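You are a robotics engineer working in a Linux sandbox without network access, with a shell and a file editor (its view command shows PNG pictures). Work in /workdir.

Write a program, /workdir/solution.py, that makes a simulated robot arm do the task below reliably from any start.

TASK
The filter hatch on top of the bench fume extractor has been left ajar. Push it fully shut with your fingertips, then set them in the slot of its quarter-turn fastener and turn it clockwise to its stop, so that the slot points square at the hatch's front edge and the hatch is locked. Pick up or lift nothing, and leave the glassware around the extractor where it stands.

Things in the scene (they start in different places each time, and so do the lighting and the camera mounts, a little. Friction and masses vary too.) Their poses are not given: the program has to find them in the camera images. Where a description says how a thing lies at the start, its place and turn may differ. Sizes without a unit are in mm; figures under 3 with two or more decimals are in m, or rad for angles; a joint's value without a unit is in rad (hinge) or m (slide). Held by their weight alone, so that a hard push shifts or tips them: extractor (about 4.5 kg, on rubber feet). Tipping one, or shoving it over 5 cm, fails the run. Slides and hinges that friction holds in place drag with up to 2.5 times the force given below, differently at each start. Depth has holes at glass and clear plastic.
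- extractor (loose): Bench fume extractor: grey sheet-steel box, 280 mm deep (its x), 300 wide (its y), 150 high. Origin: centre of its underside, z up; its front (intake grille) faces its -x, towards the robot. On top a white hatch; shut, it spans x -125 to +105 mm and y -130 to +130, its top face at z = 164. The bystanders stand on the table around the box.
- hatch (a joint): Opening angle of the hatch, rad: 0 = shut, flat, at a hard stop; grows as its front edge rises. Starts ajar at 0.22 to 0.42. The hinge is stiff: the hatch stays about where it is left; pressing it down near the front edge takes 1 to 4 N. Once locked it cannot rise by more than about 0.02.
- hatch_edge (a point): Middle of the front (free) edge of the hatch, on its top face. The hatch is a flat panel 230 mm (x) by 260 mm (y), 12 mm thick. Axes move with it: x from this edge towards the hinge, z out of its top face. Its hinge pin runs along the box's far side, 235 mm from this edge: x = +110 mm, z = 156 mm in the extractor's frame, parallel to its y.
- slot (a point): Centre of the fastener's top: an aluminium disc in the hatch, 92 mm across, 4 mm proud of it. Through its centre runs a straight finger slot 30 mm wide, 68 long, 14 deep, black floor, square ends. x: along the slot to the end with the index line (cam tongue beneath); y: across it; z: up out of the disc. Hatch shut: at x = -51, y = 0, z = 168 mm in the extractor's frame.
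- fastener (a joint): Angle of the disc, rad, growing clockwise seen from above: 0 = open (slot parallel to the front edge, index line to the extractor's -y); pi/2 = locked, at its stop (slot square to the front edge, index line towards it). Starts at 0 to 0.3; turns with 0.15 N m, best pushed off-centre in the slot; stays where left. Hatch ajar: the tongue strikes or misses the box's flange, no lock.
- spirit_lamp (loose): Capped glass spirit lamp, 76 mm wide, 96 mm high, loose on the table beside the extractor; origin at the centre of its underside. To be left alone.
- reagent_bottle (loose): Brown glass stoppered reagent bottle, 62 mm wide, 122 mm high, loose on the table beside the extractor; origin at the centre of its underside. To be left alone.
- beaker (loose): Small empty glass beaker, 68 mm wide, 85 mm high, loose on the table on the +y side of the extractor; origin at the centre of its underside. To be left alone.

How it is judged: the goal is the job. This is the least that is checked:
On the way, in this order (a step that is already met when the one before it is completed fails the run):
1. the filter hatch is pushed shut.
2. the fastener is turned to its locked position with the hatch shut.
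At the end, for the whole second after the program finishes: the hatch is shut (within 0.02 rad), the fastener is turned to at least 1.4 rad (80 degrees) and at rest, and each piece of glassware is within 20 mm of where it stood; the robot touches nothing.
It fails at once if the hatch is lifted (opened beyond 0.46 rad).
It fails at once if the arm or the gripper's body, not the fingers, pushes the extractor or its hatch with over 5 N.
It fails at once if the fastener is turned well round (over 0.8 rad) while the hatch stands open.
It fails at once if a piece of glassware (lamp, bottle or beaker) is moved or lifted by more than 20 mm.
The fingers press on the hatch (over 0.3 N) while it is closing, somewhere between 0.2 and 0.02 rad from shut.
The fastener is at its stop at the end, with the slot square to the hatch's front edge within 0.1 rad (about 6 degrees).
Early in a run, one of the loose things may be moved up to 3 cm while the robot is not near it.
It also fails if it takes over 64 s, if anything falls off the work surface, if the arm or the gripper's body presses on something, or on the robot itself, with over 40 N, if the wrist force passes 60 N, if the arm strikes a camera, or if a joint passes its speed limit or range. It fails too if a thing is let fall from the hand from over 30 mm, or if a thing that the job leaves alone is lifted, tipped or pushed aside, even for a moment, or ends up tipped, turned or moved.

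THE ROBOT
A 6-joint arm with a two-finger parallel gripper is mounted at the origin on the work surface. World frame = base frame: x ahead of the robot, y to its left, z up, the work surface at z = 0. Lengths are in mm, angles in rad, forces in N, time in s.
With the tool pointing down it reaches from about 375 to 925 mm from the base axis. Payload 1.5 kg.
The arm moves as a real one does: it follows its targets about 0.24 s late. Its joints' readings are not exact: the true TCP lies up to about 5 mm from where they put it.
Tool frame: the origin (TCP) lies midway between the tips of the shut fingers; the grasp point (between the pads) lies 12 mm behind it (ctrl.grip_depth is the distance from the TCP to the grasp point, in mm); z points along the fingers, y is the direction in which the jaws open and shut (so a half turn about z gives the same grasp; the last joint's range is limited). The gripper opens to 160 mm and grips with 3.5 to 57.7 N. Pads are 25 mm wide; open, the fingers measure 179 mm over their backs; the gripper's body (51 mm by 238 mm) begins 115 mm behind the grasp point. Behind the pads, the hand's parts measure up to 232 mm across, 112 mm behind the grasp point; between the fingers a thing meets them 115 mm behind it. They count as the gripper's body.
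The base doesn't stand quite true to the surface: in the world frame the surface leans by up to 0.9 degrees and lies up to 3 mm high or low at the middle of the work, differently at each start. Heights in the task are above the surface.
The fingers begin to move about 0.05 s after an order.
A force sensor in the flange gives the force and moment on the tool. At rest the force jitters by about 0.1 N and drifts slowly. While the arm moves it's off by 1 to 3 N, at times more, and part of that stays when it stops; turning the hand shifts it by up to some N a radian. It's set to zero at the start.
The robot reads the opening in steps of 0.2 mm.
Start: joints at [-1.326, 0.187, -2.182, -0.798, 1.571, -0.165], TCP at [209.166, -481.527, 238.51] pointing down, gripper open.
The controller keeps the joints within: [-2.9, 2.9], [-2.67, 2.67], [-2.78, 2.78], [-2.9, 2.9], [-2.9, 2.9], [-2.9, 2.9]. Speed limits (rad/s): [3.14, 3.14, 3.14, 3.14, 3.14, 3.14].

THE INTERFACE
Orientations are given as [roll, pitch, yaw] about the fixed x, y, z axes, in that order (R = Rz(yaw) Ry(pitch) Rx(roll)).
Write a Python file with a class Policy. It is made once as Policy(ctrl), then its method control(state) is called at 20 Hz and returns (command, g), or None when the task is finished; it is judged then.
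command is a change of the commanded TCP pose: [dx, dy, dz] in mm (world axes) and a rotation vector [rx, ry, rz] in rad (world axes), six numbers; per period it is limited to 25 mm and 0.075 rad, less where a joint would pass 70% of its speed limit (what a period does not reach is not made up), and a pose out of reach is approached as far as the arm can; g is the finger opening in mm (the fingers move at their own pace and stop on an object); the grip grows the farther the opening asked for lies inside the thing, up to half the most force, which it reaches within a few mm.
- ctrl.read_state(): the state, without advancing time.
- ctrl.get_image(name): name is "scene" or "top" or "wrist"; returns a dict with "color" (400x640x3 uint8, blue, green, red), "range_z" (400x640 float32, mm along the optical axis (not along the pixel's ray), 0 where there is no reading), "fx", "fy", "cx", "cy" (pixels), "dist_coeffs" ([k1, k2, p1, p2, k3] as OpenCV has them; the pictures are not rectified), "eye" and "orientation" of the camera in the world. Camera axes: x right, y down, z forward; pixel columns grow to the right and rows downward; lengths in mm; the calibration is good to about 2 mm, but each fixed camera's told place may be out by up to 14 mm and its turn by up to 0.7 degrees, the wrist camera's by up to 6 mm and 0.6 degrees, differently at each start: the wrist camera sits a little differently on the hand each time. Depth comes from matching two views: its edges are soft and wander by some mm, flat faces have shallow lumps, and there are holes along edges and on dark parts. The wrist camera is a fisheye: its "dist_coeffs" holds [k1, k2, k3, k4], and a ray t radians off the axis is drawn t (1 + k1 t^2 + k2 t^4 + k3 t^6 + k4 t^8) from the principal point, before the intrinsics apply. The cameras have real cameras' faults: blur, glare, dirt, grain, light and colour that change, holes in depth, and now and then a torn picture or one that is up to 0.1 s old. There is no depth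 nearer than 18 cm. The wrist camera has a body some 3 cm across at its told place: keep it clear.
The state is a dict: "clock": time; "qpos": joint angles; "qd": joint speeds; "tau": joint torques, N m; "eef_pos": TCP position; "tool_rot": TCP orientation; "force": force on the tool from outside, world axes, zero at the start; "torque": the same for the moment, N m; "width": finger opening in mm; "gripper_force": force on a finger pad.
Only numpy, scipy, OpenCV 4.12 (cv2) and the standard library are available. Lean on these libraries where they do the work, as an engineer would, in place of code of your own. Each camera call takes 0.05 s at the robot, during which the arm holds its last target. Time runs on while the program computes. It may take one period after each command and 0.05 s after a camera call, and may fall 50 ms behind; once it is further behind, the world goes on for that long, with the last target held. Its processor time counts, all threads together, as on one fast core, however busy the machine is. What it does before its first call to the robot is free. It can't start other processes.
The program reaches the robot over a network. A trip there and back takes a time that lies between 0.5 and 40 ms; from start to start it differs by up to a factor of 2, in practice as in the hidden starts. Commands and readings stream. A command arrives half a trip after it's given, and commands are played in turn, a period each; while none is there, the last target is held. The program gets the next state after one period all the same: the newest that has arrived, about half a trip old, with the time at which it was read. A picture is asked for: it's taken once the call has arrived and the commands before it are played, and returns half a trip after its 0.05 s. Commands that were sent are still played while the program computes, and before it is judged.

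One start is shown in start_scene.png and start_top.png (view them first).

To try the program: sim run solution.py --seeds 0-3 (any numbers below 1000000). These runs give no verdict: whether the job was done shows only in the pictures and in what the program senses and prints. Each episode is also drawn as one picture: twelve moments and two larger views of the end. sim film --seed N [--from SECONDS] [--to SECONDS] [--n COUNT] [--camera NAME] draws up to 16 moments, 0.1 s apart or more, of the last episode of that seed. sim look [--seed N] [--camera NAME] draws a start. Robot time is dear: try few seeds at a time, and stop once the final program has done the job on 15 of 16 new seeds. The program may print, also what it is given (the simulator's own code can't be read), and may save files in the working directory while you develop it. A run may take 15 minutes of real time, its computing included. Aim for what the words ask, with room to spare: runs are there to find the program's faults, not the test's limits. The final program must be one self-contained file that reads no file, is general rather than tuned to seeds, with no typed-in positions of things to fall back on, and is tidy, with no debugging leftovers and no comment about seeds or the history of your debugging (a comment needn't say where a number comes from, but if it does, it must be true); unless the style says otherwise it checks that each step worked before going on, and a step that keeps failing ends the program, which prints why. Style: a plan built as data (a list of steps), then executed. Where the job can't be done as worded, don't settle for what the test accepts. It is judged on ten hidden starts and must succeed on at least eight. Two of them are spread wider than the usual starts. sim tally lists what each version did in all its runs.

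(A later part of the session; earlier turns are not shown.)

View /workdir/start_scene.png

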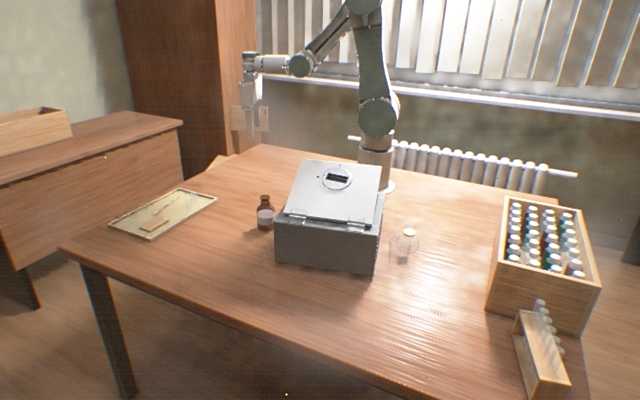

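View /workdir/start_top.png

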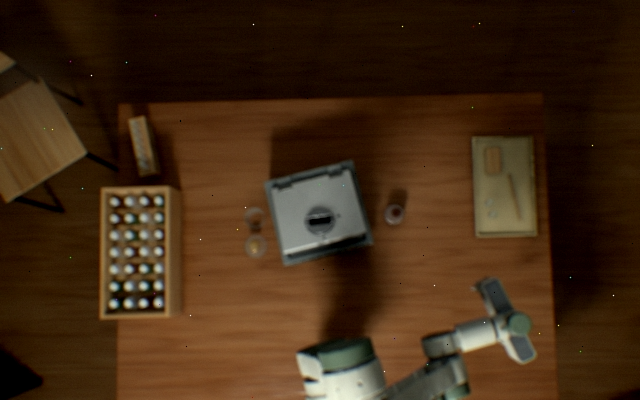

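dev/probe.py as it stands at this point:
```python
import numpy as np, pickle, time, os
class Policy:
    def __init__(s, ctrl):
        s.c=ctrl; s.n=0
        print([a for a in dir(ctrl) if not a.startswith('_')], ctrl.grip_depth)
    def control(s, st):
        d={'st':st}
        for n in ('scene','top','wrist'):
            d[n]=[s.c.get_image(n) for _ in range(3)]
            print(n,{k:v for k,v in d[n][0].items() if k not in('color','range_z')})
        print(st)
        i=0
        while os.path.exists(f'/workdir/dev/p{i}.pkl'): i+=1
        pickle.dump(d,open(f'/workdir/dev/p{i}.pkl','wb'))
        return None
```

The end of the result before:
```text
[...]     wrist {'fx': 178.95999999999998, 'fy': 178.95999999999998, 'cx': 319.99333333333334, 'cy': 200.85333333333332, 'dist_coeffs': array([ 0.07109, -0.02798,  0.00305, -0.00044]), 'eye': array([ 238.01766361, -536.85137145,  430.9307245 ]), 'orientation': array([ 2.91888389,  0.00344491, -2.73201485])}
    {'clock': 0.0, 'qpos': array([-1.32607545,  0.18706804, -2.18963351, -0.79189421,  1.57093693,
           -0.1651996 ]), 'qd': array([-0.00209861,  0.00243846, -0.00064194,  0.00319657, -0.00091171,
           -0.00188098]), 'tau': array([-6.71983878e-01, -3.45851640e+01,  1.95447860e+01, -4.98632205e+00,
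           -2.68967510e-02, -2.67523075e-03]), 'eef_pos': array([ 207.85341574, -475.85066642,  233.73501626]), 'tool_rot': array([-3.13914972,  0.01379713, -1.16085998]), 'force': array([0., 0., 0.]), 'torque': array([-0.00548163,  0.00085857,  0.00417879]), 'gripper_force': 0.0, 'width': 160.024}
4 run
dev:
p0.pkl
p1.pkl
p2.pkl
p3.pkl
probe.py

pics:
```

```bash
cd /workdir; cat > dev/v.py <<'E'
import pickle,cv2,numpy as np
rows=[]
for i in range(4):
    d=pickle.load(open(f'dev/p{i}.pkl','rb'))
    r=[]
    for n,(x,y) in (('scene',(230,120)),('top',(220,120))):
        im=d[n][0]
        c=im['color'][y:y+180,x:x+200]; z=im['range_z'][y:y+180,x:x+200]
        lo,hi=np.percentile(z[z>0],[1,90])
        zc=cv2.applyColorMap(np.clip((z-lo)/(hi-lo)*255,0,255).astype('u1'),cv2.COLORMAP_TURBO); zc[z==0]=0
        r+=[cv2.resize(c,None,fx=2,fy=2),cv2.resize(zc,None,fx=2,fy=2,interpolation=0)]
    rows.append(np.hstack(r))
cv2.imwrite('dev/a.png',np.vstack(rows))
cv2.imwrite('dev/b.png',cv2.resize(d['wrist'][0]['color'],None,fx=2,fy=2))
E
python dev/v.py
```

View /workdir/dev/a.png

View /workdir/dev/b.png

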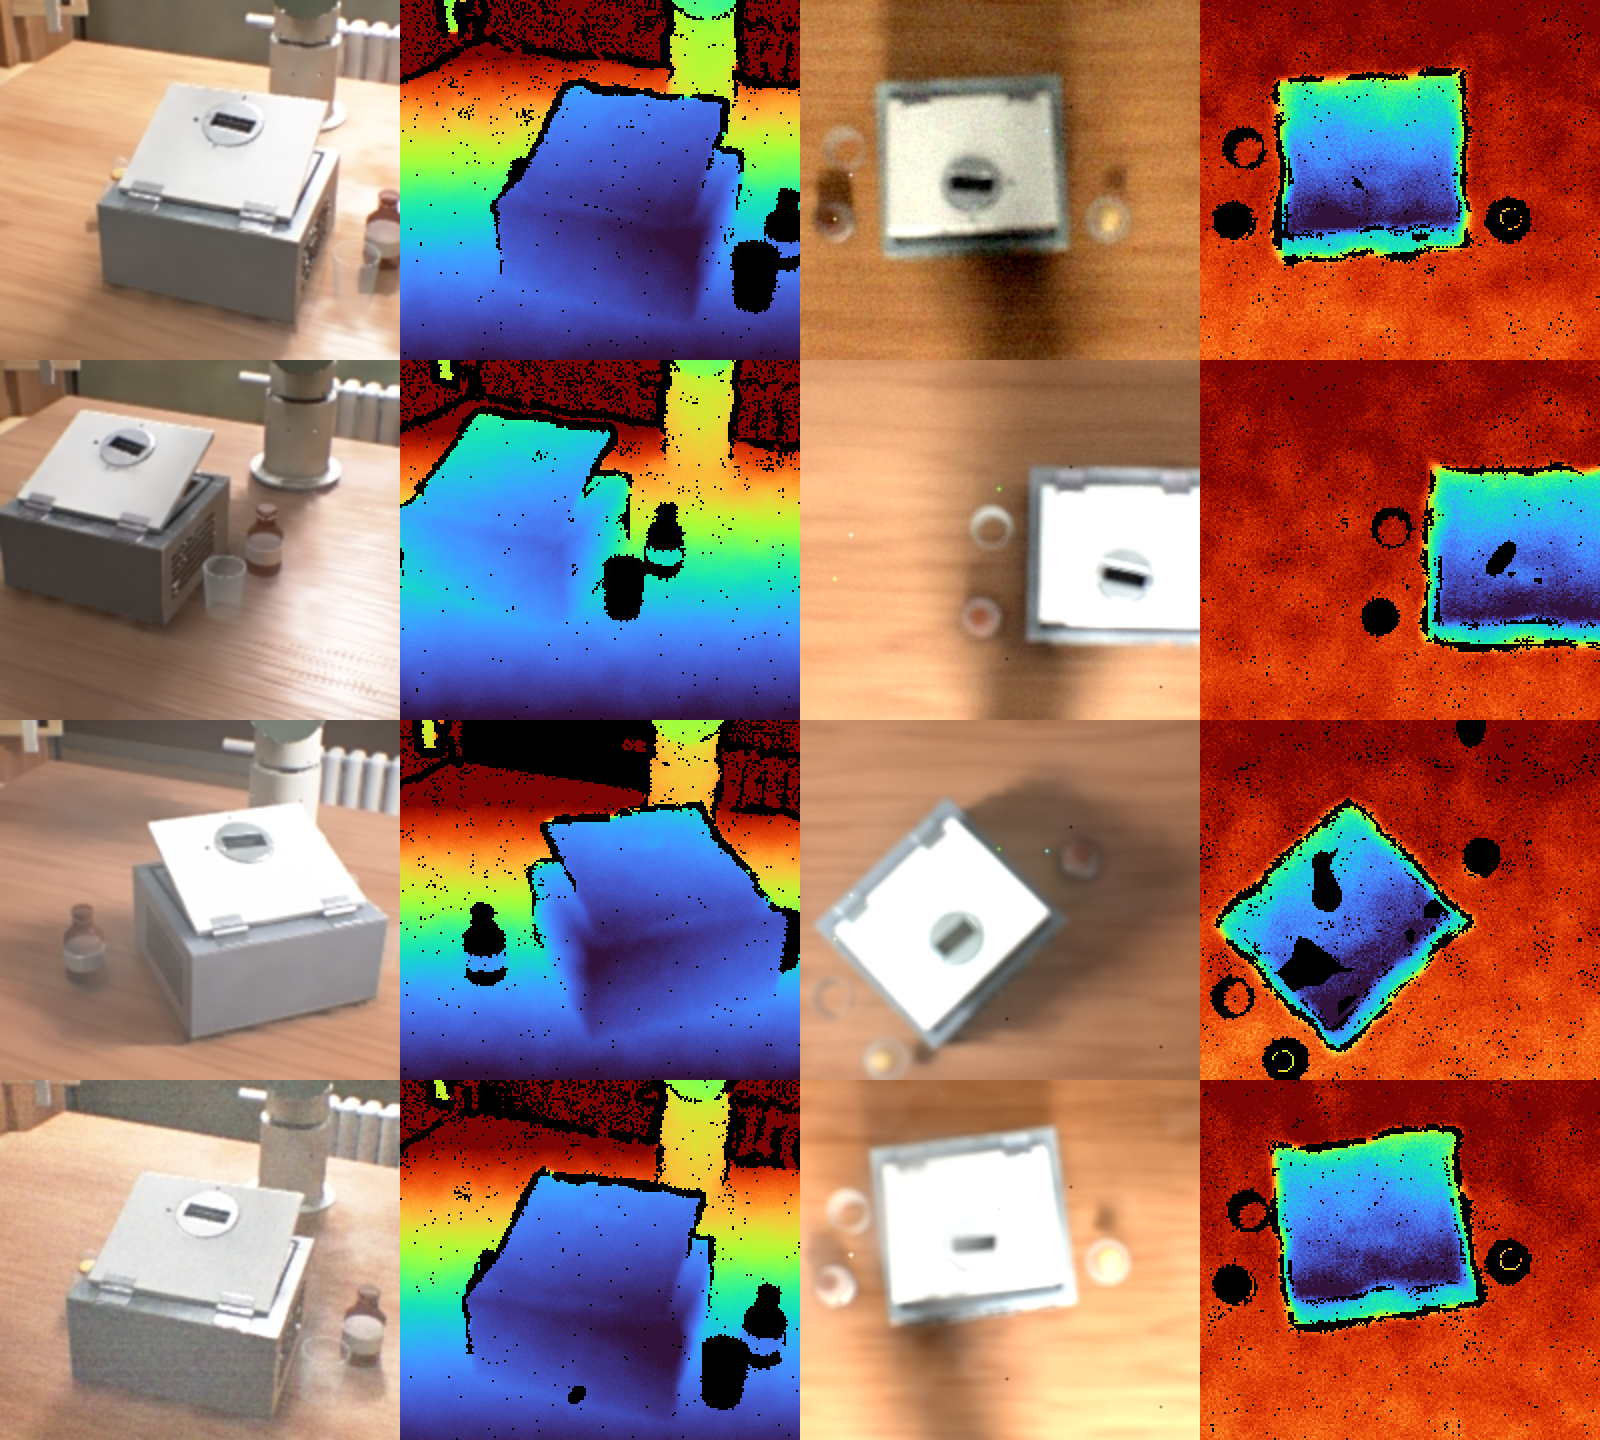

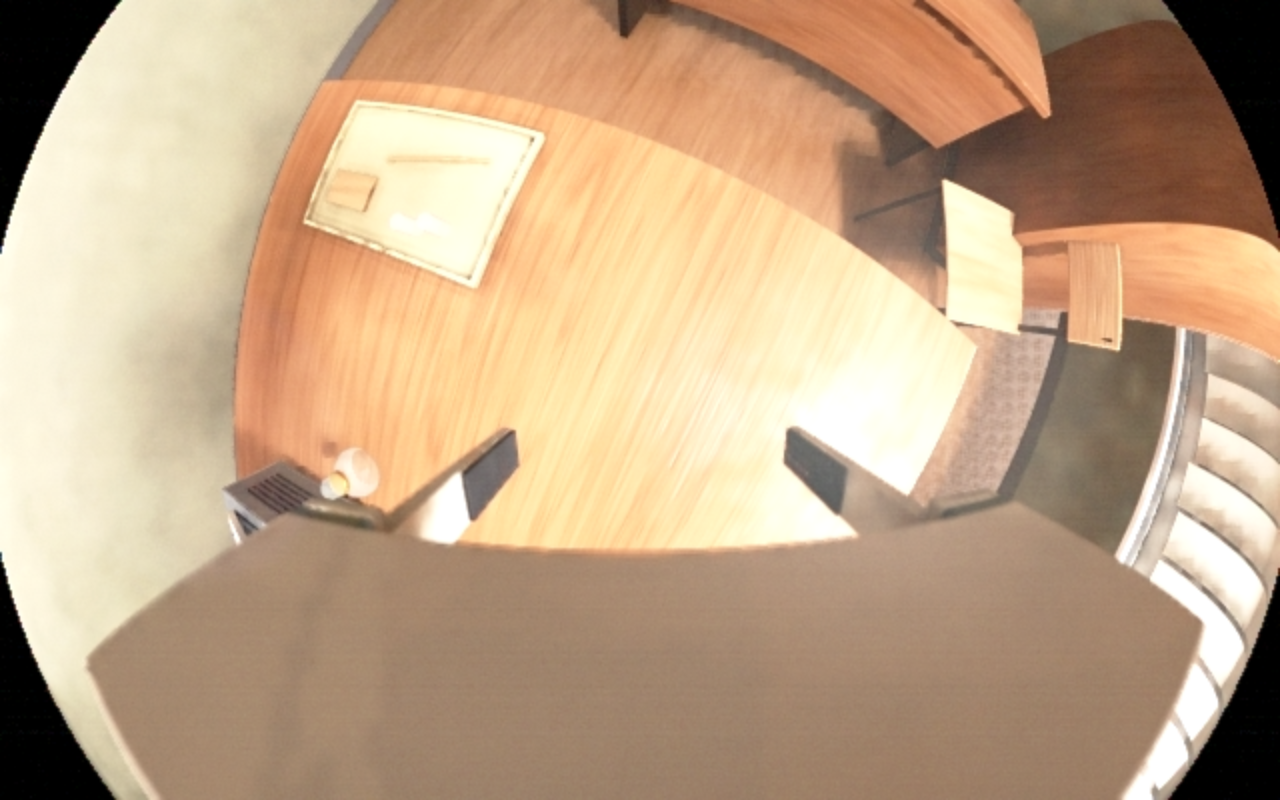

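```bash
cd /workdir; cat > dev/common.py <<'E'
import numpy as np, cv2
from scipy.spatial.transform import Rotation as Rot
from scipy.optimize import least_squares
def K(im): return np.array([[im['fx'],0,im['cx']],[0,im['fy'],im['cy']],[0,0,1.]])
def cloud(im, step=1):
    z=im['range_z'][::step,::step]; h,w=z.shape
    uv=(np.dstack(np.meshgrid(np.arange(w),np.arange(h)))*step).astype(np.float64).reshape(-1,1,2)
    D=np.asarray(im['dist_coeffs'],float)
    xy=(cv2.fisheye.undistortPoints(uv,K(im),D) if len(D)==4 else cv2.undistortPoints(uv,K(im),D)).reshape(h,w,2)
    p=np.dstack([xy*z[...,None],z])@Rot.from_euler('xyz',im['orientation']).as_matrix().T+im['eye']
    return p,z>0
def plane(p,tol):
    A=np.c_[p[:,:2],np.ones(len(p))]
    c=np.linalg.lstsq(A,p[:,2],rcond=None)[0]
    return least_squares(lambda c:A@c-p[:,2],c,jac=lambda c:A,loss='cauchy',f_scale=tol).x
def coarse(im):
    p,ok=cloud(im)
    r=np.hypot(p[...,0],p[...,1])
    t=p[ok&(np.abs(p[...,2])<60)&(r>250)&(r<1000)][::20]
    c=plane(t,4)
    h=p[...,2]-p[...,0]*c[0]-p[...,1]*c[1]-c[2]
    m=(ok&(h>110)&(h<300)&(r>250)&(r<1150)).astype('u1')
    m=cv2.morphologyEx(m,cv2.MORPH_CLOSE,np.ones((3,3)))
    m=cv2.morphologyEx(m,cv2.MORPH_OPEN,np.ones((5,5)))
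    n,lab,st,_=cv2.connectedComponentsWithStats(m)
    out=[]
    for i in range(1,n):
        if st[i,4]<1500: continue
        s=(lab==i)&ok
        q=np.c_[p[s][:,:2],h[s]]
        (cx,cy),(a,b),ang=cv2.minAreaRect(q[:,:2].astype('f4'))
        inner=q[np.hypot(q[:,0]-cx,q[:,1]-cy)<90]
        if len(inner)<100: continue
        k=plane(inner,3)
        down=np.arctan2(-k[1],-k[0]); ang=np.radians(ang)
        yaw=down+(ang-down+np.pi/4)%(np.pi/2)-np.pi/4
        out.append((abs(a-290)+abs(b-290),cx,cy,yaw,down,np.arctan(np.hypot(*k[:2])),a,b,k@[cx,cy,1]))
    return sorted(out),c
if __name__=='__main__':
    import pickle,time
    np.set_printoptions(precision=3,suppress=True,linewidth=150)
    for i in range(4):
        d=pickle.load(open(f'/workdir/dev/p{i}.pkl','rb'))
        for n in('top','scene'):
          for im in d[n][:2]:
            t=time.time();o,c=coarse(im);print(i,n,np.array(o),c,round(time.time()-t,2))
E
python dev/common.py
cat dev/common.py | sed '/^if __name__/,$d' > dev/probe2.py; cat >> dev/probe2.py <<'E'
import pickle,os
class Policy:
    def __init__(s,c): s.c=c; s.g=160; s.gen=s.run(); s.log=[]; s.ims=[]; s.tag=''
    def control(s,st):
        s.st=st
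        u=next(s.gen,None)
        if u is None:
            i=0
            while os.path.exists(f'/workdir/dev/q{i}.pkl'): i+=1
            pickle.dump((s.log,s.ims),open(f'/workdir/dev/q{i}.pkl','wb')); return None
        s.log.append((s.tag,st,u)); return u,s.g
    def move(s,p,yaw,v=250,w=1.0):
        d=p-s.st['eef_pos']; r=(Rot.from_euler('xyz',[np.pi,0,yaw])*Rot.from_euler('xyz',s.st['tool_rot']).inv()).as_rotvec()
        n=int(max(np.linalg.norm(d)/v,np.linalg.norm(r)/w,.2)*1.5*20)
        t=np.linspace(0,1,n+1)
        for k in np.diff(t*t*(3-2*t)): yield np.r_[d,r]*k
        for _ in range(14): yield np.zeros(6)
        print(s.tag,round(s.st['clock'],2),(s.st['eef_pos']-p).round(2),s.st['tool_rot'].round(4),round(yaw,4),s.st['qpos'].round(2),s.st['force'].round(1))
    def snap(s): s.ims.append((s.tag,s.st,s.c.get_image('wrist')))
    def run(s):
        o=coarse(s.c.get_image('top'))[0][0]; c=np.array(o[1:3]); yaw=o[3]; a=o[5]; s.ims.append(('o',o,None))
        ex=np.array([np.cos(yaw),np.sin(yaw)])
        yield np.zeros(6)
        s.tag='up'; yield from s.move(s.st['eef_pos']+[0,0,130],s.st['tool_rot'][2])
        s.tag='over'; yield from s.move(np.r_[c-ex*60,350],yaw,350); s.snap()
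        s.tag='low'; yield from s.move(np.r_[c-ex*60,300],yaw); s.snap()
        def arc(a): return np.r_[c+ex*(110-185*np.cos(a)+8*np.sin(a)),156+185*np.sin(a)+8*np.cos(a)]
        s.tag='pre'; yield from s.move(arc(a+.12),yaw); s.snap()
        s.tag='press'; f0=s.st['force'][2]; a+=.12
        while a>-.08 and s.st['force'][2]-f0<14:
            b=a-(.008 if a>.07 else .001); yield np.r_[arc(b)-arc(a),0,0,0]; a=b
        s.tag='hold'
        for _ in range(12): yield np.zeros(6)
        s.snap()
        s.tag='h60'; yield from s.move(np.r_[c-ex*51,230],yaw); s.snap()
        s.tag='h20'; yield from s.move(np.r_[c-ex*51,190],yaw); s.snap()
        s.tag='h20t'; yield from s.move(np.r_[c-ex*51,190],yaw-1.57); s.snap()
        s.g=36
        s.tag='h20c'; yield from s.move(np.r_[c-ex*51,190],yaw); s.snap()
E
sim run dev/probe2.py --seeds 2-3
```

```text
0 top [[ 10.616 587.624  55.541   0.041   0.03    0.377 290.832 299.784 204.776]
 [331.662 442.891 728.517   1.564   1.344   0.2    69.339 401.001 147.165]] [0.009 0.011 9.175] 0.07
0 top [[ 13.143 586.861  54.675   0.046  -0.089   0.358 289.281 302.425 203.145]
 [342.646 444.697 728.142   1.586   0.859   0.086 409.51   66.864 148.207]] [0.01  0.011 9.03 ] 0.05
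0 scene [[ 91.797 533.281  54.38    0.056   0.018   0.36  357.161 314.636 216.64 ]
 [236.996 398.409 647.551   1.585   1.936   0.018 471.565 234.57  152.344]] [  0.002   0.021 -13.09 ] 0.04
0 scene [[132.362 528.986  44.234   0.076   0.044   0.358 370.44  341.922 219.221]
 [266.507 380.16  647.893   3.16    2.915   0.036 505.264 238.758 150.294]] [  0.001   0.021 -12.358] 0.04
1 top [[  22.565  506.403 -180.084    0.022    0.118    0.368  283.312  305.877  202.764]
 [ 340.587  420.413  710.942    1.573    1.621    0.059  410.558   69.97   144.202]] [ 0.013 -0.002  1.156] 0.05
1 top [[  27.124  509.341 -179.824    0.011   -0.02     0.364  279.001  306.125  200.917]
 [ 253.331  421.433  657.405    1.566    1.611    0.314  166.388  419.72   162.187]] [ 0.015 -0.004  0.719] 0.05
1 scene [[  97.006  494.386 -184.291    0.026    0.017    0.359  328.162  348.844  208.913]
 [ 227.102  398.819  641.383    3.142    2.369    0.025  469.91   242.809  151.024]] [  0.016  -0.001 -16.465] 0.04
1 scene [[ 108.793  480.499 -175.503    0.008    0.031    0.354  356.23   332.563  214.685]
 [ 275.381  377.594  642.822    1.574    2.341    0.016  516.926  241.545  151.488]] [  0.017  -0.001 -16.611] 0.04
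2 top [[ 17.583 508.317 134.93    0.751   0.771   0.305 293.286 304.297 198.306]] [-0.015  0.009 -7.828] 0.03
2 top [[ 19.713 508.666 137.624   0.781   0.818   0.298 290.035 309.677 197.994]
 [331.042 413.615 755.08    1.562   1.73    0.174  68.846 399.888 144.549]] [-0.018  0.008 -6.26 ] 0.04
2 scene [[241.433 442.127  69.895   0.749   0.735   0.26  453.913 367.52  222.551]
 [307.874 370.717 642.01   -3.136  -3.015   0.017 534.638 226.763 150.081]] [-0.012  0.005 -8.13 ] 0.04
2 scene [[ 70.138 506.764  91.957   0.739   0.744   0.301 332.578 317.561 203.704]
 [269.885 378.961 645.121  -1.566  -2.113   0.01  517.94  248.055 149.963]] [-0.012  0.004 -7.925] 0.04
3 top [[ 15.616 610.826  49.082   0.114   0.109   0.292 291.39  304.226 205.06 ]
 [340.44  433.156 723.137  -0.041   0.215   0.092  68.354 408.794 143.575]] [-0.002  0.011 12.98 ] 0.04
3 top [[ 13.518 611.222  49.195   0.116   0.163   0.318 292.019 301.499 203.646]
 [344.256 431.656 725.85   -0.015  -0.016   0.05   67.222 411.479 142.286]] [-0.004  0.011 13.459] 0.04
3 scene [[ 38.354 592.022  45.568   0.143   0.147   0.322 307.788 310.567 204.802]
 [238.052 392.911 644.773  -3.132  -2.951   0.001 481.03  242.978 151.147]] [-0.009  0.016 20.162] 0.04
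3 scene [[ 38.038 598.483  42.381   0.165   0.146   0.326 297.756 320.282 202.6  ]
 [263.379 383.504 643.357   1.571   2.109   0.014 500.489 237.11  151.221]] [-0.009  0.015 20.662] 0.04
seed 2: ran (23.45 s)
  peaks (forces smoothed over 0.04 s; joint_speed as a share of its limit): {'wrist_N': 24.98, 'joint_speed': 0.31}
  printed:
    up 1.57 [ 1.48 -5.92  6.62] [ 3.1387 -0.0177 -1.1609] -1.1609 [-1.33 -0.01 -1.95 -0.39  1.57 -0.17] [ 0.1  0.1 -0.6]
    over 4.92 [-0.08 -0.71  1.01] [ 3.1411e+00 -1.7000e-03  5.7000e-02] 0.0576 [-0.07  0.02 -1.96 -0.41  1.57 -0.12] [ 0.1  1.3 -0.1]
    low 6.0 [0.47 0.3  0.75] [ 3.1415e+00 -1.2000e-03  5.8300e-02] 0.0576 [-0.06  0.09 -2.06 -0.58  1.57 -0.12] [-0.2  1.6  0. ]
    pre 7.08 [-0.06  0.06  0.04] [-3.1415e+00 -1.0000e-04  5.7600e-02] 0.0576 [-0.06  0.2  -2.13 -0.75  1.57 -0.12] [-0.6  1.7  0.1]
    h60 14.7 [-2.   -0.4  -3.19] [3.1405 0.0074 0.049 ] 0.0576 [-0.06  0.24 -2.16 -0.82  1.57 -0.11] [-0.   1.5 -0.4]
    h20 15.78 [1.08 0.22 1.83] [-3.1416 -0.0032  0.0576] 0.0576 [-0.06  0.32 -2.2  -0.96  1.57 -0.12] [-0.3  1.7  0.3]
    h20t 18.92 [-0.32 -0.   -0.69] [-3.1414e+00  1.1000e-03 -1.5122e+00] -1.5124 [-0.06  0.32 -2.21 -0.96  1.57  1.45] [-0.4 -0.1  0. ]
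    h20c 22.05 [ 0.   -0.35 -0.05] [-3.1415  0.      0.0565] 0.0576 [-0.06  0.32 -2.21 -0.96  1.57 -0.12] [ 0.3  0.9 -0.3]
seed 3: ran (23.94 s)
  peaks (forces smoothed over 0.04 s; joint_speed as a share of its limit): {'wrist_N': 30.01, 'joint_speed': 0.31}
  printed:
    up 1.57 [ 1.25 -5.32  3.93] [ 3.1394 -0.0123 -1.1609] -1.1609 [-1.33 -0.01 -1.95 -0.38  1.57 -0.17] [-0.1 -0.4 -0.5]
    over 4.02 [-0.19 -0.73  0.89] [ 3.1412e+00 -1.5000e-03  1.9600e-02] 0.0206 [-0.57 -0.09 -2.07 -0.41  1.57 -0.59] [-1.3  0.2 -0.7]
    low 5.09 [0.57 0.2  0.74] [ 3.1411e+00 -1.2000e-03  2.1600e-02] 0.0206 [-0.56 -0.03 -2.18 -0.59  1.57 -0.59] [-1.1 -0.1 -0.2]
    pre 6.17 [-0.11 -0.01 -0.01] [3.1415e+00 1.0000e-04 2.0500e-02] 0.0206 [-0.55  0.09 -2.24 -0.76  1.57 -0.57] [-1.2  0.2 -0.2]
    h60 15.23 [-1.46  0.16 -2.67] [-3.1397  0.0059  0.016 ] 0.0206 [-0.56  0.14 -2.29 -0.85  1.57 -0.57] [-1.6 -0.4 -0.9]
    h20 16.31 [ 1.09 -0.23  1.81] [ 3.1402e+00 -2.9000e-03  2.0700e-02] 0.0206 [-0.55  0.24 -2.34 -1.01  1.57 -0.58] [-1.2  0.  -0.2]
    h20t 19.43 [-0.29  0.2  -0.67] [-3.1409e+00  1.0000e-03 -1.5492e+00] -1.5494 [-0.56  0.24 -2.35 -1.01  1.57  0.99] [ 0.2 -0.9  0.1]
    h20c 22.56 [-0.15 -0.3  -0.03] [-3.1416 -0.      0.0195] 0.0206 [-0.56  0.24 -2.34 -1.01  1.57 -0.58] [-1.1  0.1 -0. ]
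seed 2 drawn, picture: /workdir/pics/film_6_2.png
seed 3 drawn, picture: /workdir/pics/film_6_3.png
2 run
```

```bash
cd /workdir; cat > dev/v2.py <<'E'
import pickle,cv2,numpy as np
np.set_printoptions(precision=2,suppress=True,linewidth=170)
for i in range(2):
    log,ims=pickle.load(open(f'dev/q{i}.pkl','rb'))
    r=[]
    for tag,st,im in ims[1:]:
        c=im['color'][40:300,130:510].copy(); z=im['range_z'][40:300,130:510]
        zc=cv2.applyColorMap(np.clip((z-170)/200*255,0,255).astype('u1'),cv2.COLORMAP_TURBO); zc[z==0]=0
        cv2.putText(c,tag,(5,20),0,.6,(0,0,255)); r.append(np.hstack([c,zc]))
    cv2.imwrite(f'dev/w{i}.png',np.vstack([np.hstack(r[k:k+2]) for k in range(0,8,2)]))
    cmd=np.zeros(3);L=[l for l in log if l[0] in('press','hold')]
    cmd=L[0][1]['eef_pos'].copy()
    for k,(tag,st,u) in enumerate(L):
        if k%4==0 or k>len(L)-30: print(tag,round(st['clock'],2),cmd,st['eef_pos'],st['force'],st['torque'],st['tool_rot'][1].round(4))
        cmd+=u[:3]
E
python dev/v2.py
```

View /workdir/dev/w0.png

View /workdir/dev/w1.png

View /workdir/pics/film_6_2.png

```text
press 7.08 [536.43  52.52 248.14] [536.43  52.52 248.14] [-0.58  1.72  0.12] [ 0.01  0.01 -0.  ] -0.0001
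press 7.37 [533.57  52.36 242.95] [536.3   52.53 247.41] [-0.57  1.78  0.37] [ 0.01 -0.01 -0.01] 0.0001
press 7.57 [530.88  52.2  237.68] [534.    52.68 243.48] [-0.54  1.57  0.19] [ 0.02 -0.   -0.01] 0.0012
press 7.77 [528.36  52.06 232.32] [531.42  52.84 238.48] [-0.36  1.64 -0.3 ] [ 0.02 -0.   -0.  ] 0.0014
press 7.97 [526.01  51.92 226.88] [528.96  52.45 233.26] [0.11 1.18 0.24] [ 0.02  0.01 -0.  ] 0.0012
press 8.17 [523.83  51.8  221.37] [527.25  52.17 228.53] [-0.9   0.84  3.48] [0.24 0.31 0.1 ] -0.0008
press 8.37 [521.83  51.68 215.79] [524.86  52.04 222.88] [-0.4   1.71  2.61] [ 0.23  0.07 -0.01] -0.0003
press 8.57 [520.01  51.58 210.15] [522.73  51.92 217.16] [0.71 1.63 1.84] [ 0.33 -0.16 -0.09] 0.0001
press 8.77 [518.38  51.48 204.46] [520.85  51.81 211.52] [1.32 2.01 1.24] [ 0.4  -0.37 -0.16] 0.0001
press 8.97 [516.92  51.4  198.72] [519.11  51.68 205.82] [2.11 2.68 1.21] [ 0.46 -0.51 -0.21] 0.0002
press 9.17 [515.65  51.32 192.93] [517.4   51.46 199.94] [1.99 1.99 1.54] [ 0.46 -0.52 -0.22] 0.0008
press 9.37 [514.56  51.26 187.11] [515.99  51.32 194.12] [1.81 3.03 1.66] [ 0.45 -0.51 -0.2 ] 0.001
press 9.57 [513.66  51.21 181.25] [514.83  51.23 188.29] [1.99 2.49 2.1 ] [ 0.43 -0.5  -0.2 ] 0.001
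press 9.77 [513.09  51.18 176.66] [513.85  51.15 182.43] [2.14 2.63 1.84] [ 0.44 -0.48 -0.19] 0.0011
press 9.97 [513.01  51.17 175.92] [512.79  50.97 177.08] [1.66 1.79 1.55] [ 0.36 -0.48 -0.19] 0.0024
press 10.17 [512.93  51.17 175.18] [512.73  50.98 175.56] [1.27 2.13 1.84] [ 0.37 -0.32 -0.14] 0.0016
press 10.37 [512.86  51.16 174.45] [512.68  50.99 174.71] [1.12 2.06 1.87] [ 0.38 -0.29 -0.13] 0.0013
press 10.57 [512.79  51.16 173.71] [512.61  51.   173.9 ] [1.18 1.82 1.62] [ 0.34 -0.28 -0.12] 0.0013
press 10.77 [512.72  51.16 172.97] [512.54  51.01 173.14] [1.27 1.45 1.83] [ 0.3  -0.28 -0.11] 0.0013
press 10.97 [512.65  51.15 172.23] [512.48  51.02 172.4 ] [1.04 1.72 1.8 ] [ 0.26 -0.28 -0.12] 0.0013
press 11.17 [512.59  51.15 171.5 ] [512.43  51.03 171.67] [1.12 1.43 1.97] [ 0.23 -0.29 -0.12] 0.0012
press 11.37 [512.53  51.14 170.76] [512.38  51.04 170.94] [1.44 1.17 2.2 ] [ 0.21 -0.3  -0.13] 0.0012
press 11.57 [512.47  51.14 170.02] [512.33  51.05 170.21] [0.94 1.02 1.7 ] [ 0.2  -0.33 -0.13] 0.0011
press 11.77 [512.42  51.14 169.28] [512.28  51.04 169.47] [1.35 1.54 2.18] [ 0.21 -0.35 -0.13] 0.0011
press 11.97 [512.36  51.13 168.54] [512.24  51.05 168.74] [1.56 1.44 2.31] [ 0.21 -0.36 -0.14] 0.0011
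press 12.07 [512.34  51.13 168.17] [512.22  51.05 168.38] [1.81 1.15 1.98] [ 0.21 -0.38 -0.14] 0.0011
press 12.12 [512.33  51.13 167.99] [512.21  51.05 168.2 ] [1.91 1.48 1.94] [ 0.21 -0.38 -0.15] 0.001
press 12.17 [512.32  51.13 167.8 ] [512.2   51.06 168.02] [1.77 1.92 1.76] [ 0.22 -0.39 -0.15] 0.001
press 12.22 [512.3   51.13 167.62] [512.19  51.05 167.83] [2.02 1.33 2.42] [ 0.22 -0.4  -0.15] 0.001
press 12.27 [512.29  51.13 167.43] [512.18  51.06 167.65] [2.05 1.24 2.34] [ 0.23 -0.42 -0.16] 0.001
press 12.32 [512.28  51.13 167.25] [512.17  51.06 167.47] [1.46 1.29 2.3 ] [ 0.21 -0.39 -0.15] 0.001
press 12.37 [512.27  51.13 167.06] [512.15  51.06 167.28] [1.67 1.44 2.01] [ 0.21 -0.43 -0.15] 0.001
press 12.42 [512.26  51.13 166.88] [512.14  51.06 167.1 ] [1.95 1.37 2.19] [ 0.22 -0.42 -0.15] 0.001
press 12.47 [512.25  51.13 166.69] [512.14  51.06 166.92] [1.79 1.   2.15] [ 0.22 -0.42 -0.15] 0.001
press 12.52 [512.24  51.13 166.51] [512.13  51.06 166.74] [1.91 1.18 2.06] [ 0.22 -0.45 -0.15] 0.001
press 12.57 [512.23  51.13 166.32] [512.18  51.07 166.61] [1.54 0.86 3.14] [ 0.27 -0.3  -0.1 ] 0.0008
press 12.62 [512.22  51.13 166.14] [512.27  51.09 166.57] [0.35 0.81 5.25] [ 0.31 -0.03 -0.03] 0.0004
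press 12.67 [512.21  51.13 165.95] [512.34  51.11 166.54] [-1.34 -0.02  6.74] [0.38 0.26 0.06] 0.0
press 12.72 [512.2   51.13 165.77] [512.42  51.13 166.51] [-2.02 -0.11  8.77] [0.41 0.52 0.15] -0.0004
press 12.77 [512.19  51.12 165.58] [512.5   51.15 166.47] [-2.98 -0.35 10.27] [0.47 0.76 0.23] -0.0008
press 12.82 [512.18  51.12 165.4 ] [512.58  51.17 166.44] [-4.14 -0.87 11.77] [0.52 1.03 0.3 ] -0.0012
press 12.87 [512.17  51.12 165.21] [512.66  51.18 166.41] [-5.18 -0.89 13.82] [0.57 1.28 0.38] -0.0016
hold 12.92 [512.16  51.12 165.03] [512.74  51.2  166.38] [-6.11 -1.58 14.92] [0.61 1.52 0.47] -0.002
hold 12.97 [512.16  51.12 165.03] [512.82  51.22 166.35] [-6.85 -2.02 16.63] [0.65 1.78 0.54] -0.0024
hold 13.02 [512.16  51.12 165.03] [512.89  51.24 166.32] [-7.89 -2.52 17.94] [0.7  2.03 0.62] -0.0028
hold 13.07 [512.16  51.12 165.03] [512.97  51.26 166.29] [-8.57 -2.66 19.02] [0.75 2.27 0.7 ] -0.0031
hold 13.12 [512.16  51.12 165.03] [513.03  51.27 166.27] [-9.5  -2.76 20.39] [0.76 2.45 0.76] -0.0035
hold 13.17 [512.16  51.12 165.03] [513.07  51.28 166.26] [-9.98 -3.09 21.7 ] [0.8  2.58 0.81] -0.0037
hold 13.22 [512.16  51.12 165.03] [513.09  51.29 166.25] [-10.26  -3.18  21.51] [0.81 2.65 0.83] -0.0038
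hold 13.27 [512.16  51.12 165.03] [513.11  51.29 166.24] [-10.5   -3.18  21.9 ] [0.81 2.7  0.83] -0.0039
hold 13.32 [512.16  51.12 165.03] [513.12  51.29 166.24] [-10.5   -3.24  22.21] [0.82 2.73 0.85] -0.004
hold 13.37 [512.16  51.12 165.03] [513.12  51.29 166.24] [-10.9   -3.26  22.31] [0.82 2.75 0.86] -0.004
hold 13.42 [512.16  51.12 165.03] [513.12  51.29 166.24] [-10.93  -3.45  22.33] [0.82 2.76 0.86] -0.004
hold 13.47 [512.16  51.12 165.03] [513.13  51.3  166.23] [-11.01  -3.25  22.28] [0.82 2.77 0.86] -0.0041
press 6.17 [ 458.92 -181.04  252.98] [ 458.92 -181.04  252.98] [-1.24  0.24 -0.17] [ 0.02  0.01 -0.  ] 0.0001
press 6.45 [ 455.9  -181.11  247.88] [ 458.82 -180.97  252.28] [-1.33  0.07  0.36] [ 0.    0.01 -0.  ] 0.0001
press 6.65 [ 453.04 -181.17  242.69] [ 456.63 -180.22  248.27] [-1.03  0.5  -0.05] [ 0.02  0.01 -0.  ] 0.0011
press 6.85 [ 450.35 -181.22  237.41] [ 453.78 -180.7   243.36] [-1.63  0.05 -0.67] [0.   0.02 0.  ] 0.0012
press 7.05 [ 447.83 -181.27  232.05] [ 451.03 -181.03  238.21] [-0.95  0.    0.  ] [ 0.01  0.02 -0.  ] 0.0011
press 7.25 [ 445.48 -181.32  226.61] [ 448.47 -181.15  232.91] [-0.6  -0.16 -0.43] [ 0.01  0.02 -0.  ] 0.001
press 7.45 [ 443.31 -181.37  221.09] [ 446.64 -181.25  228.01] [-2.06  0.84  3.01] [0.4  0.27 0.07] -0.0007
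press 7.65 [ 441.32 -181.41  215.51] [ 444.36 -181.24  222.39] [-0.49  0.02  2.01] [ 0.26 -0.07 -0.05] -0.0005
press 7.85 [ 439.5  -181.44  209.87] [ 442.34 -181.25  216.77] [0.41 0.01 1.5 ] [ 0.23 -0.34 -0.14] -0.0005
press 8.05 [ 437.87 -181.48  204.18] [ 440.42 -181.27  211.09] [1.24 0.1  1.45] [ 0.23 -0.53 -0.2 ] -0.0003
press 8.25 [ 436.42 -181.51  198.43] [ 438.45 -181.35  205.24] [1.07 0.64 0.95] [ 0.23 -0.5  -0.19] 0.0005
press 8.45 [ 435.16 -181.53  192.64] [ 436.84 -181.4   199.45] [0.67 0.32 1.13] [ 0.24 -0.48 -0.19] 0.0008
press 8.65 [ 434.08 -181.56  186.82] [ 435.49 -181.43  193.65] [1.11 0.61 1.67] [ 0.25 -0.47 -0.18] 0.0009
press 8.85 [ 433.18 -181.57  180.96] [ 434.33 -181.46  187.83] [0.76 0.26 1.29] [ 0.25 -0.46 -0.18] 0.001
press 9.05 [ 432.62 -181.59  176.37] [ 433.37 -181.48  181.97] [0.54 1.04 0.95] [ 0.26 -0.44 -0.18] 0.001
press 9.25 [ 432.54 -181.59  175.63] [ 432.36 -181.52  176.81] [0.06 0.07 1.47] [ 0.17 -0.41 -0.16] 0.0022
press 9.45 [ 432.46 -181.59  174.89] [ 432.28 -181.53  175.33] [-0.12 -0.06  1.73] [ 0.27 -0.28 -0.11] 0.0016
press 9.65 [ 432.38 -181.59  174.16] [ 432.21 -181.53  174.47] [-0.11  0.28  1.15] [ 0.28 -0.23 -0.1 ] 0.0014
press 9.85 [ 432.31 -181.59  173.42] [ 432.14 -181.53  173.66] [-0.13  0.56  1.67] [ 0.26 -0.23 -0.09] 0.0013
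press 10.05 [ 432.25 -181.59  172.68] [ 432.09 -181.52  172.9 ] [-0.39  0.42  1.52] [ 0.24 -0.2  -0.09] 0.0013
press 10.25 [ 432.18 -181.59  171.94] [ 432.03 -181.51  172.16] [-0.55  0.1   1.29] [ 0.21 -0.19 -0.08] 0.0013
press 10.45 [ 432.12 -181.6   171.21] [ 431.97 -181.51  171.42] [-0.59  0.07  1.5 ] [ 0.2  -0.16 -0.08] 0.0012
press 10.65 [ 432.06 -181.6   170.47] [ 431.92 -181.5   170.69] [-0.9   0.29  1.18] [ 0.19 -0.16 -0.08] 0.0012
press 10.85 [ 432.   -181.6   169.73] [ 431.86 -181.5   169.95] [-0.23 -0.03  1.39] [ 0.17 -0.16 -0.07] 0.0012
press 11.05 [ 431.95 -181.6   168.99] [ 431.82 -181.5   169.22] [-0.4   0.08  1.83] [ 0.15 -0.15 -0.07] 0.0012
press 11.25 [ 431.9  -181.6   168.25] [ 431.77 -181.49  168.49] [-0.74  0.06  1.55] [ 0.14 -0.16 -0.07] 0.0011
press 11.45 [ 431.85 -181.6   167.51] [ 431.74 -181.49  167.76] [-0.58  0.37  1.39] [ 0.13 -0.16 -0.07] 0.0011
press 11.65 [ 431.81 -181.6   166.77] [ 431.7  -181.49  167.02] [-0.57 -0.07  1.44] [ 0.12 -0.18 -0.09] 0.0011
press 11.85 [ 431.76 -181.6   166.03] [ 431.66 -181.49  166.28] [-0.49 -0.35  1.18] [ 0.11 -0.19 -0.08] 0.001
press 12.05 [ 431.73 -181.6   165.29] [ 431.62 -181.48  165.55] [-0.42 -0.38  1.18] [ 0.1  -0.21 -0.09] 0.001
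press 12.25 [ 431.69 -181.6   164.55] [ 431.59 -181.48  164.81] [ 0.1  -0.44  1.35] [ 0.08 -0.24 -0.09] 0.001
press 12.45 [ 431.66 -181.61  163.81] [ 431.56 -181.48  164.08] [-0.19 -0.67  1.72] [ 0.09 -0.24 -0.1 ] 0.0009
press 12.6 [ 431.63 -181.61  163.26] [ 431.54 -181.48  163.52] [-0.19 -0.21  1.89] [ 0.1  -0.24 -0.08] 0.0009
press 12.65 [ 431.63 -181.61  163.07] [ 431.53 -181.48  163.34] [-0.2  -0.38  1.37] [ 0.09 -0.25 -0.1 ] 0.0009
press 12.7 [ 431.62 -181.61  162.89] [ 431.52 -181.48  163.15] [-0.53 -0.47  1.51] [ 0.08 -0.26 -0.1 ] 0.0009
press 12.75 [ 431.61 -181.61  162.7 ] [ 431.51 -181.48  162.97] [-0.29 -0.91  1.65] [ 0.08 -0.26 -0.1 ] 0.0009
press 12.8 [ 431.61 -181.61  162.52] [ 431.5  -181.48  162.78] [-0.19 -0.31  1.57] [ 0.08 -0.27 -0.09] 0.0009
press 12.85 [ 431.6  -181.61  162.33] [ 431.49 -181.48  162.6 ] [-0.24 -0.51  1.5 ] [ 0.07 -0.26 -0.09] 0.001
press 12.9 [ 431.59 -181.61  162.15] [ 431.49 -181.48  162.42] [-0.22  0.04  1.49] [ 0.06 -0.26 -0.09] 0.001
press 12.95 [ 431.59 -181.61  161.96] [ 431.48 -181.48  162.23] [ 0.01 -0.12  1.22] [ 0.05 -0.28 -0.1 ] 0.001
press 13.0 [ 431.58 -181.61  161.78] [ 431.47 -181.48  162.05] [-0.15 -0.13  1.42] [ 0.06 -0.27 -0.1 ] 0.001
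press 13.05 [ 431.58 -181.61  161.59] [ 431.47 -181.48  161.86] [-0.08 -0.04  1.54] [ 0.04 -0.28 -0.08] 0.001
press 13.1 [ 431.57 -181.61  161.41] [ 431.46 -181.48  161.68] [-0.34 -0.12  1.71] [ 0.04 -0.3  -0.09] 0.001
press 13.15 [ 431.57 -181.61  161.22] [ 431.45 -181.48  161.49] [-0.08 -0.12  1.48] [ 0.03 -0.29 -0.08] 0.001
press 13.2 [ 431.56 -181.61  161.04] [ 431.44 -181.49  161.31] [-0.2  -0.04  1.83] [ 0.03 -0.3  -0.09] 0.001
press 13.25 [ 431.56 -181.61  160.85] [ 431.48 -181.5   161.19] [-1.47  0.51  4.53] [ 0.29  0.09 -0.08] 0.0008
press 13.3 [ 431.55 -181.61  160.67] [ 431.51 -181.51  161.14] [-3.29  1.11  7.42] [ 0.58  0.5  -0.08] 0.0005
press 13.35 [ 431.55 -181.61  160.48] [ 431.54 -181.52  161.1 ] [-4.97  1.47 10.6 ] [ 0.9   0.9  -0.05] 0.0001
press 13.4 [ 431.54 -181.61  160.3 ] [ 431.59 -181.53  161.06] [-6.49  2.07 13.04] [ 1.19  1.29 -0.02] -0.0002
hold 13.45 [ 431.54 -181.61  160.11] [ 431.65 -181.54  161.04] [-7.82  2.39 14.67] [1.39 1.54 0.05] -0.0006
hold 13.5 [ 431.54 -181.61  160.11] [ 431.7  -181.54  161.  ] [-9.19  2.87 17.41] [1.69 1.92 0.1 ] -0.001
hold 13.55 [ 431.54 -181.61  160.11] [ 431.81 -181.54  160.98] [-10.47   3.49  20.23] [1.97 2.29 0.2 ] -0.0015
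hold 13.6 [ 431.54 -181.61  160.11] [ 431.85 -181.54  160.95] [-11.55   3.57  21.54] [2.15 2.51 0.25] -0.0019
hold 13.65 [ 431.54 -181.61  160.11] [ 431.9  -181.54  160.92] [-12.35   4.28  23.96] [2.41 2.84 0.3 ] -0.0022
hold 13.7 [ 431.54 -181.61  160.11] [ 431.96 -181.54  160.92] [-12.78   4.    24.74] [2.46 2.91 0.35] -0.0024
hold 13.75 [ 431.54 -181.61  160.11] [ 431.96 -181.54  160.91] [-13.47   3.93  25.6 ] [2.54 3.01 0.36] -0.0025
hold 13.8 [ 431.54 -181.61  160.11] [ 431.99 -181.54  160.9 ] [-14.05   3.96  26.06] [2.62 3.12 0.38] -0.0026
hold 13.85 [ 431.54 -181.61  160.11] [ 431.99 -181.54  160.9 ] [-14.02   3.81  26.41] [2.65 3.13 0.38] -0.0027
hold 13.9 [ 431.54 -181.61  160.11] [ 432.01 -181.54  160.9 ] [-14.08   4.2   26.31] [2.66 3.14 0.41] -0.0027
hold 13.95 [ 431.54 -181.61  160.11] [ 432.01 -181.54  160.9 ] [-13.92   4.32  26.44] [2.66 3.15 0.41] -0.0027
hold 14.0 [ 431.54 -181.61  160.11] [ 432.01 -181.54  160.9 ] [-14.31   4.13  26.7 ] [2.67 3.15 0.41] -0.0028
```

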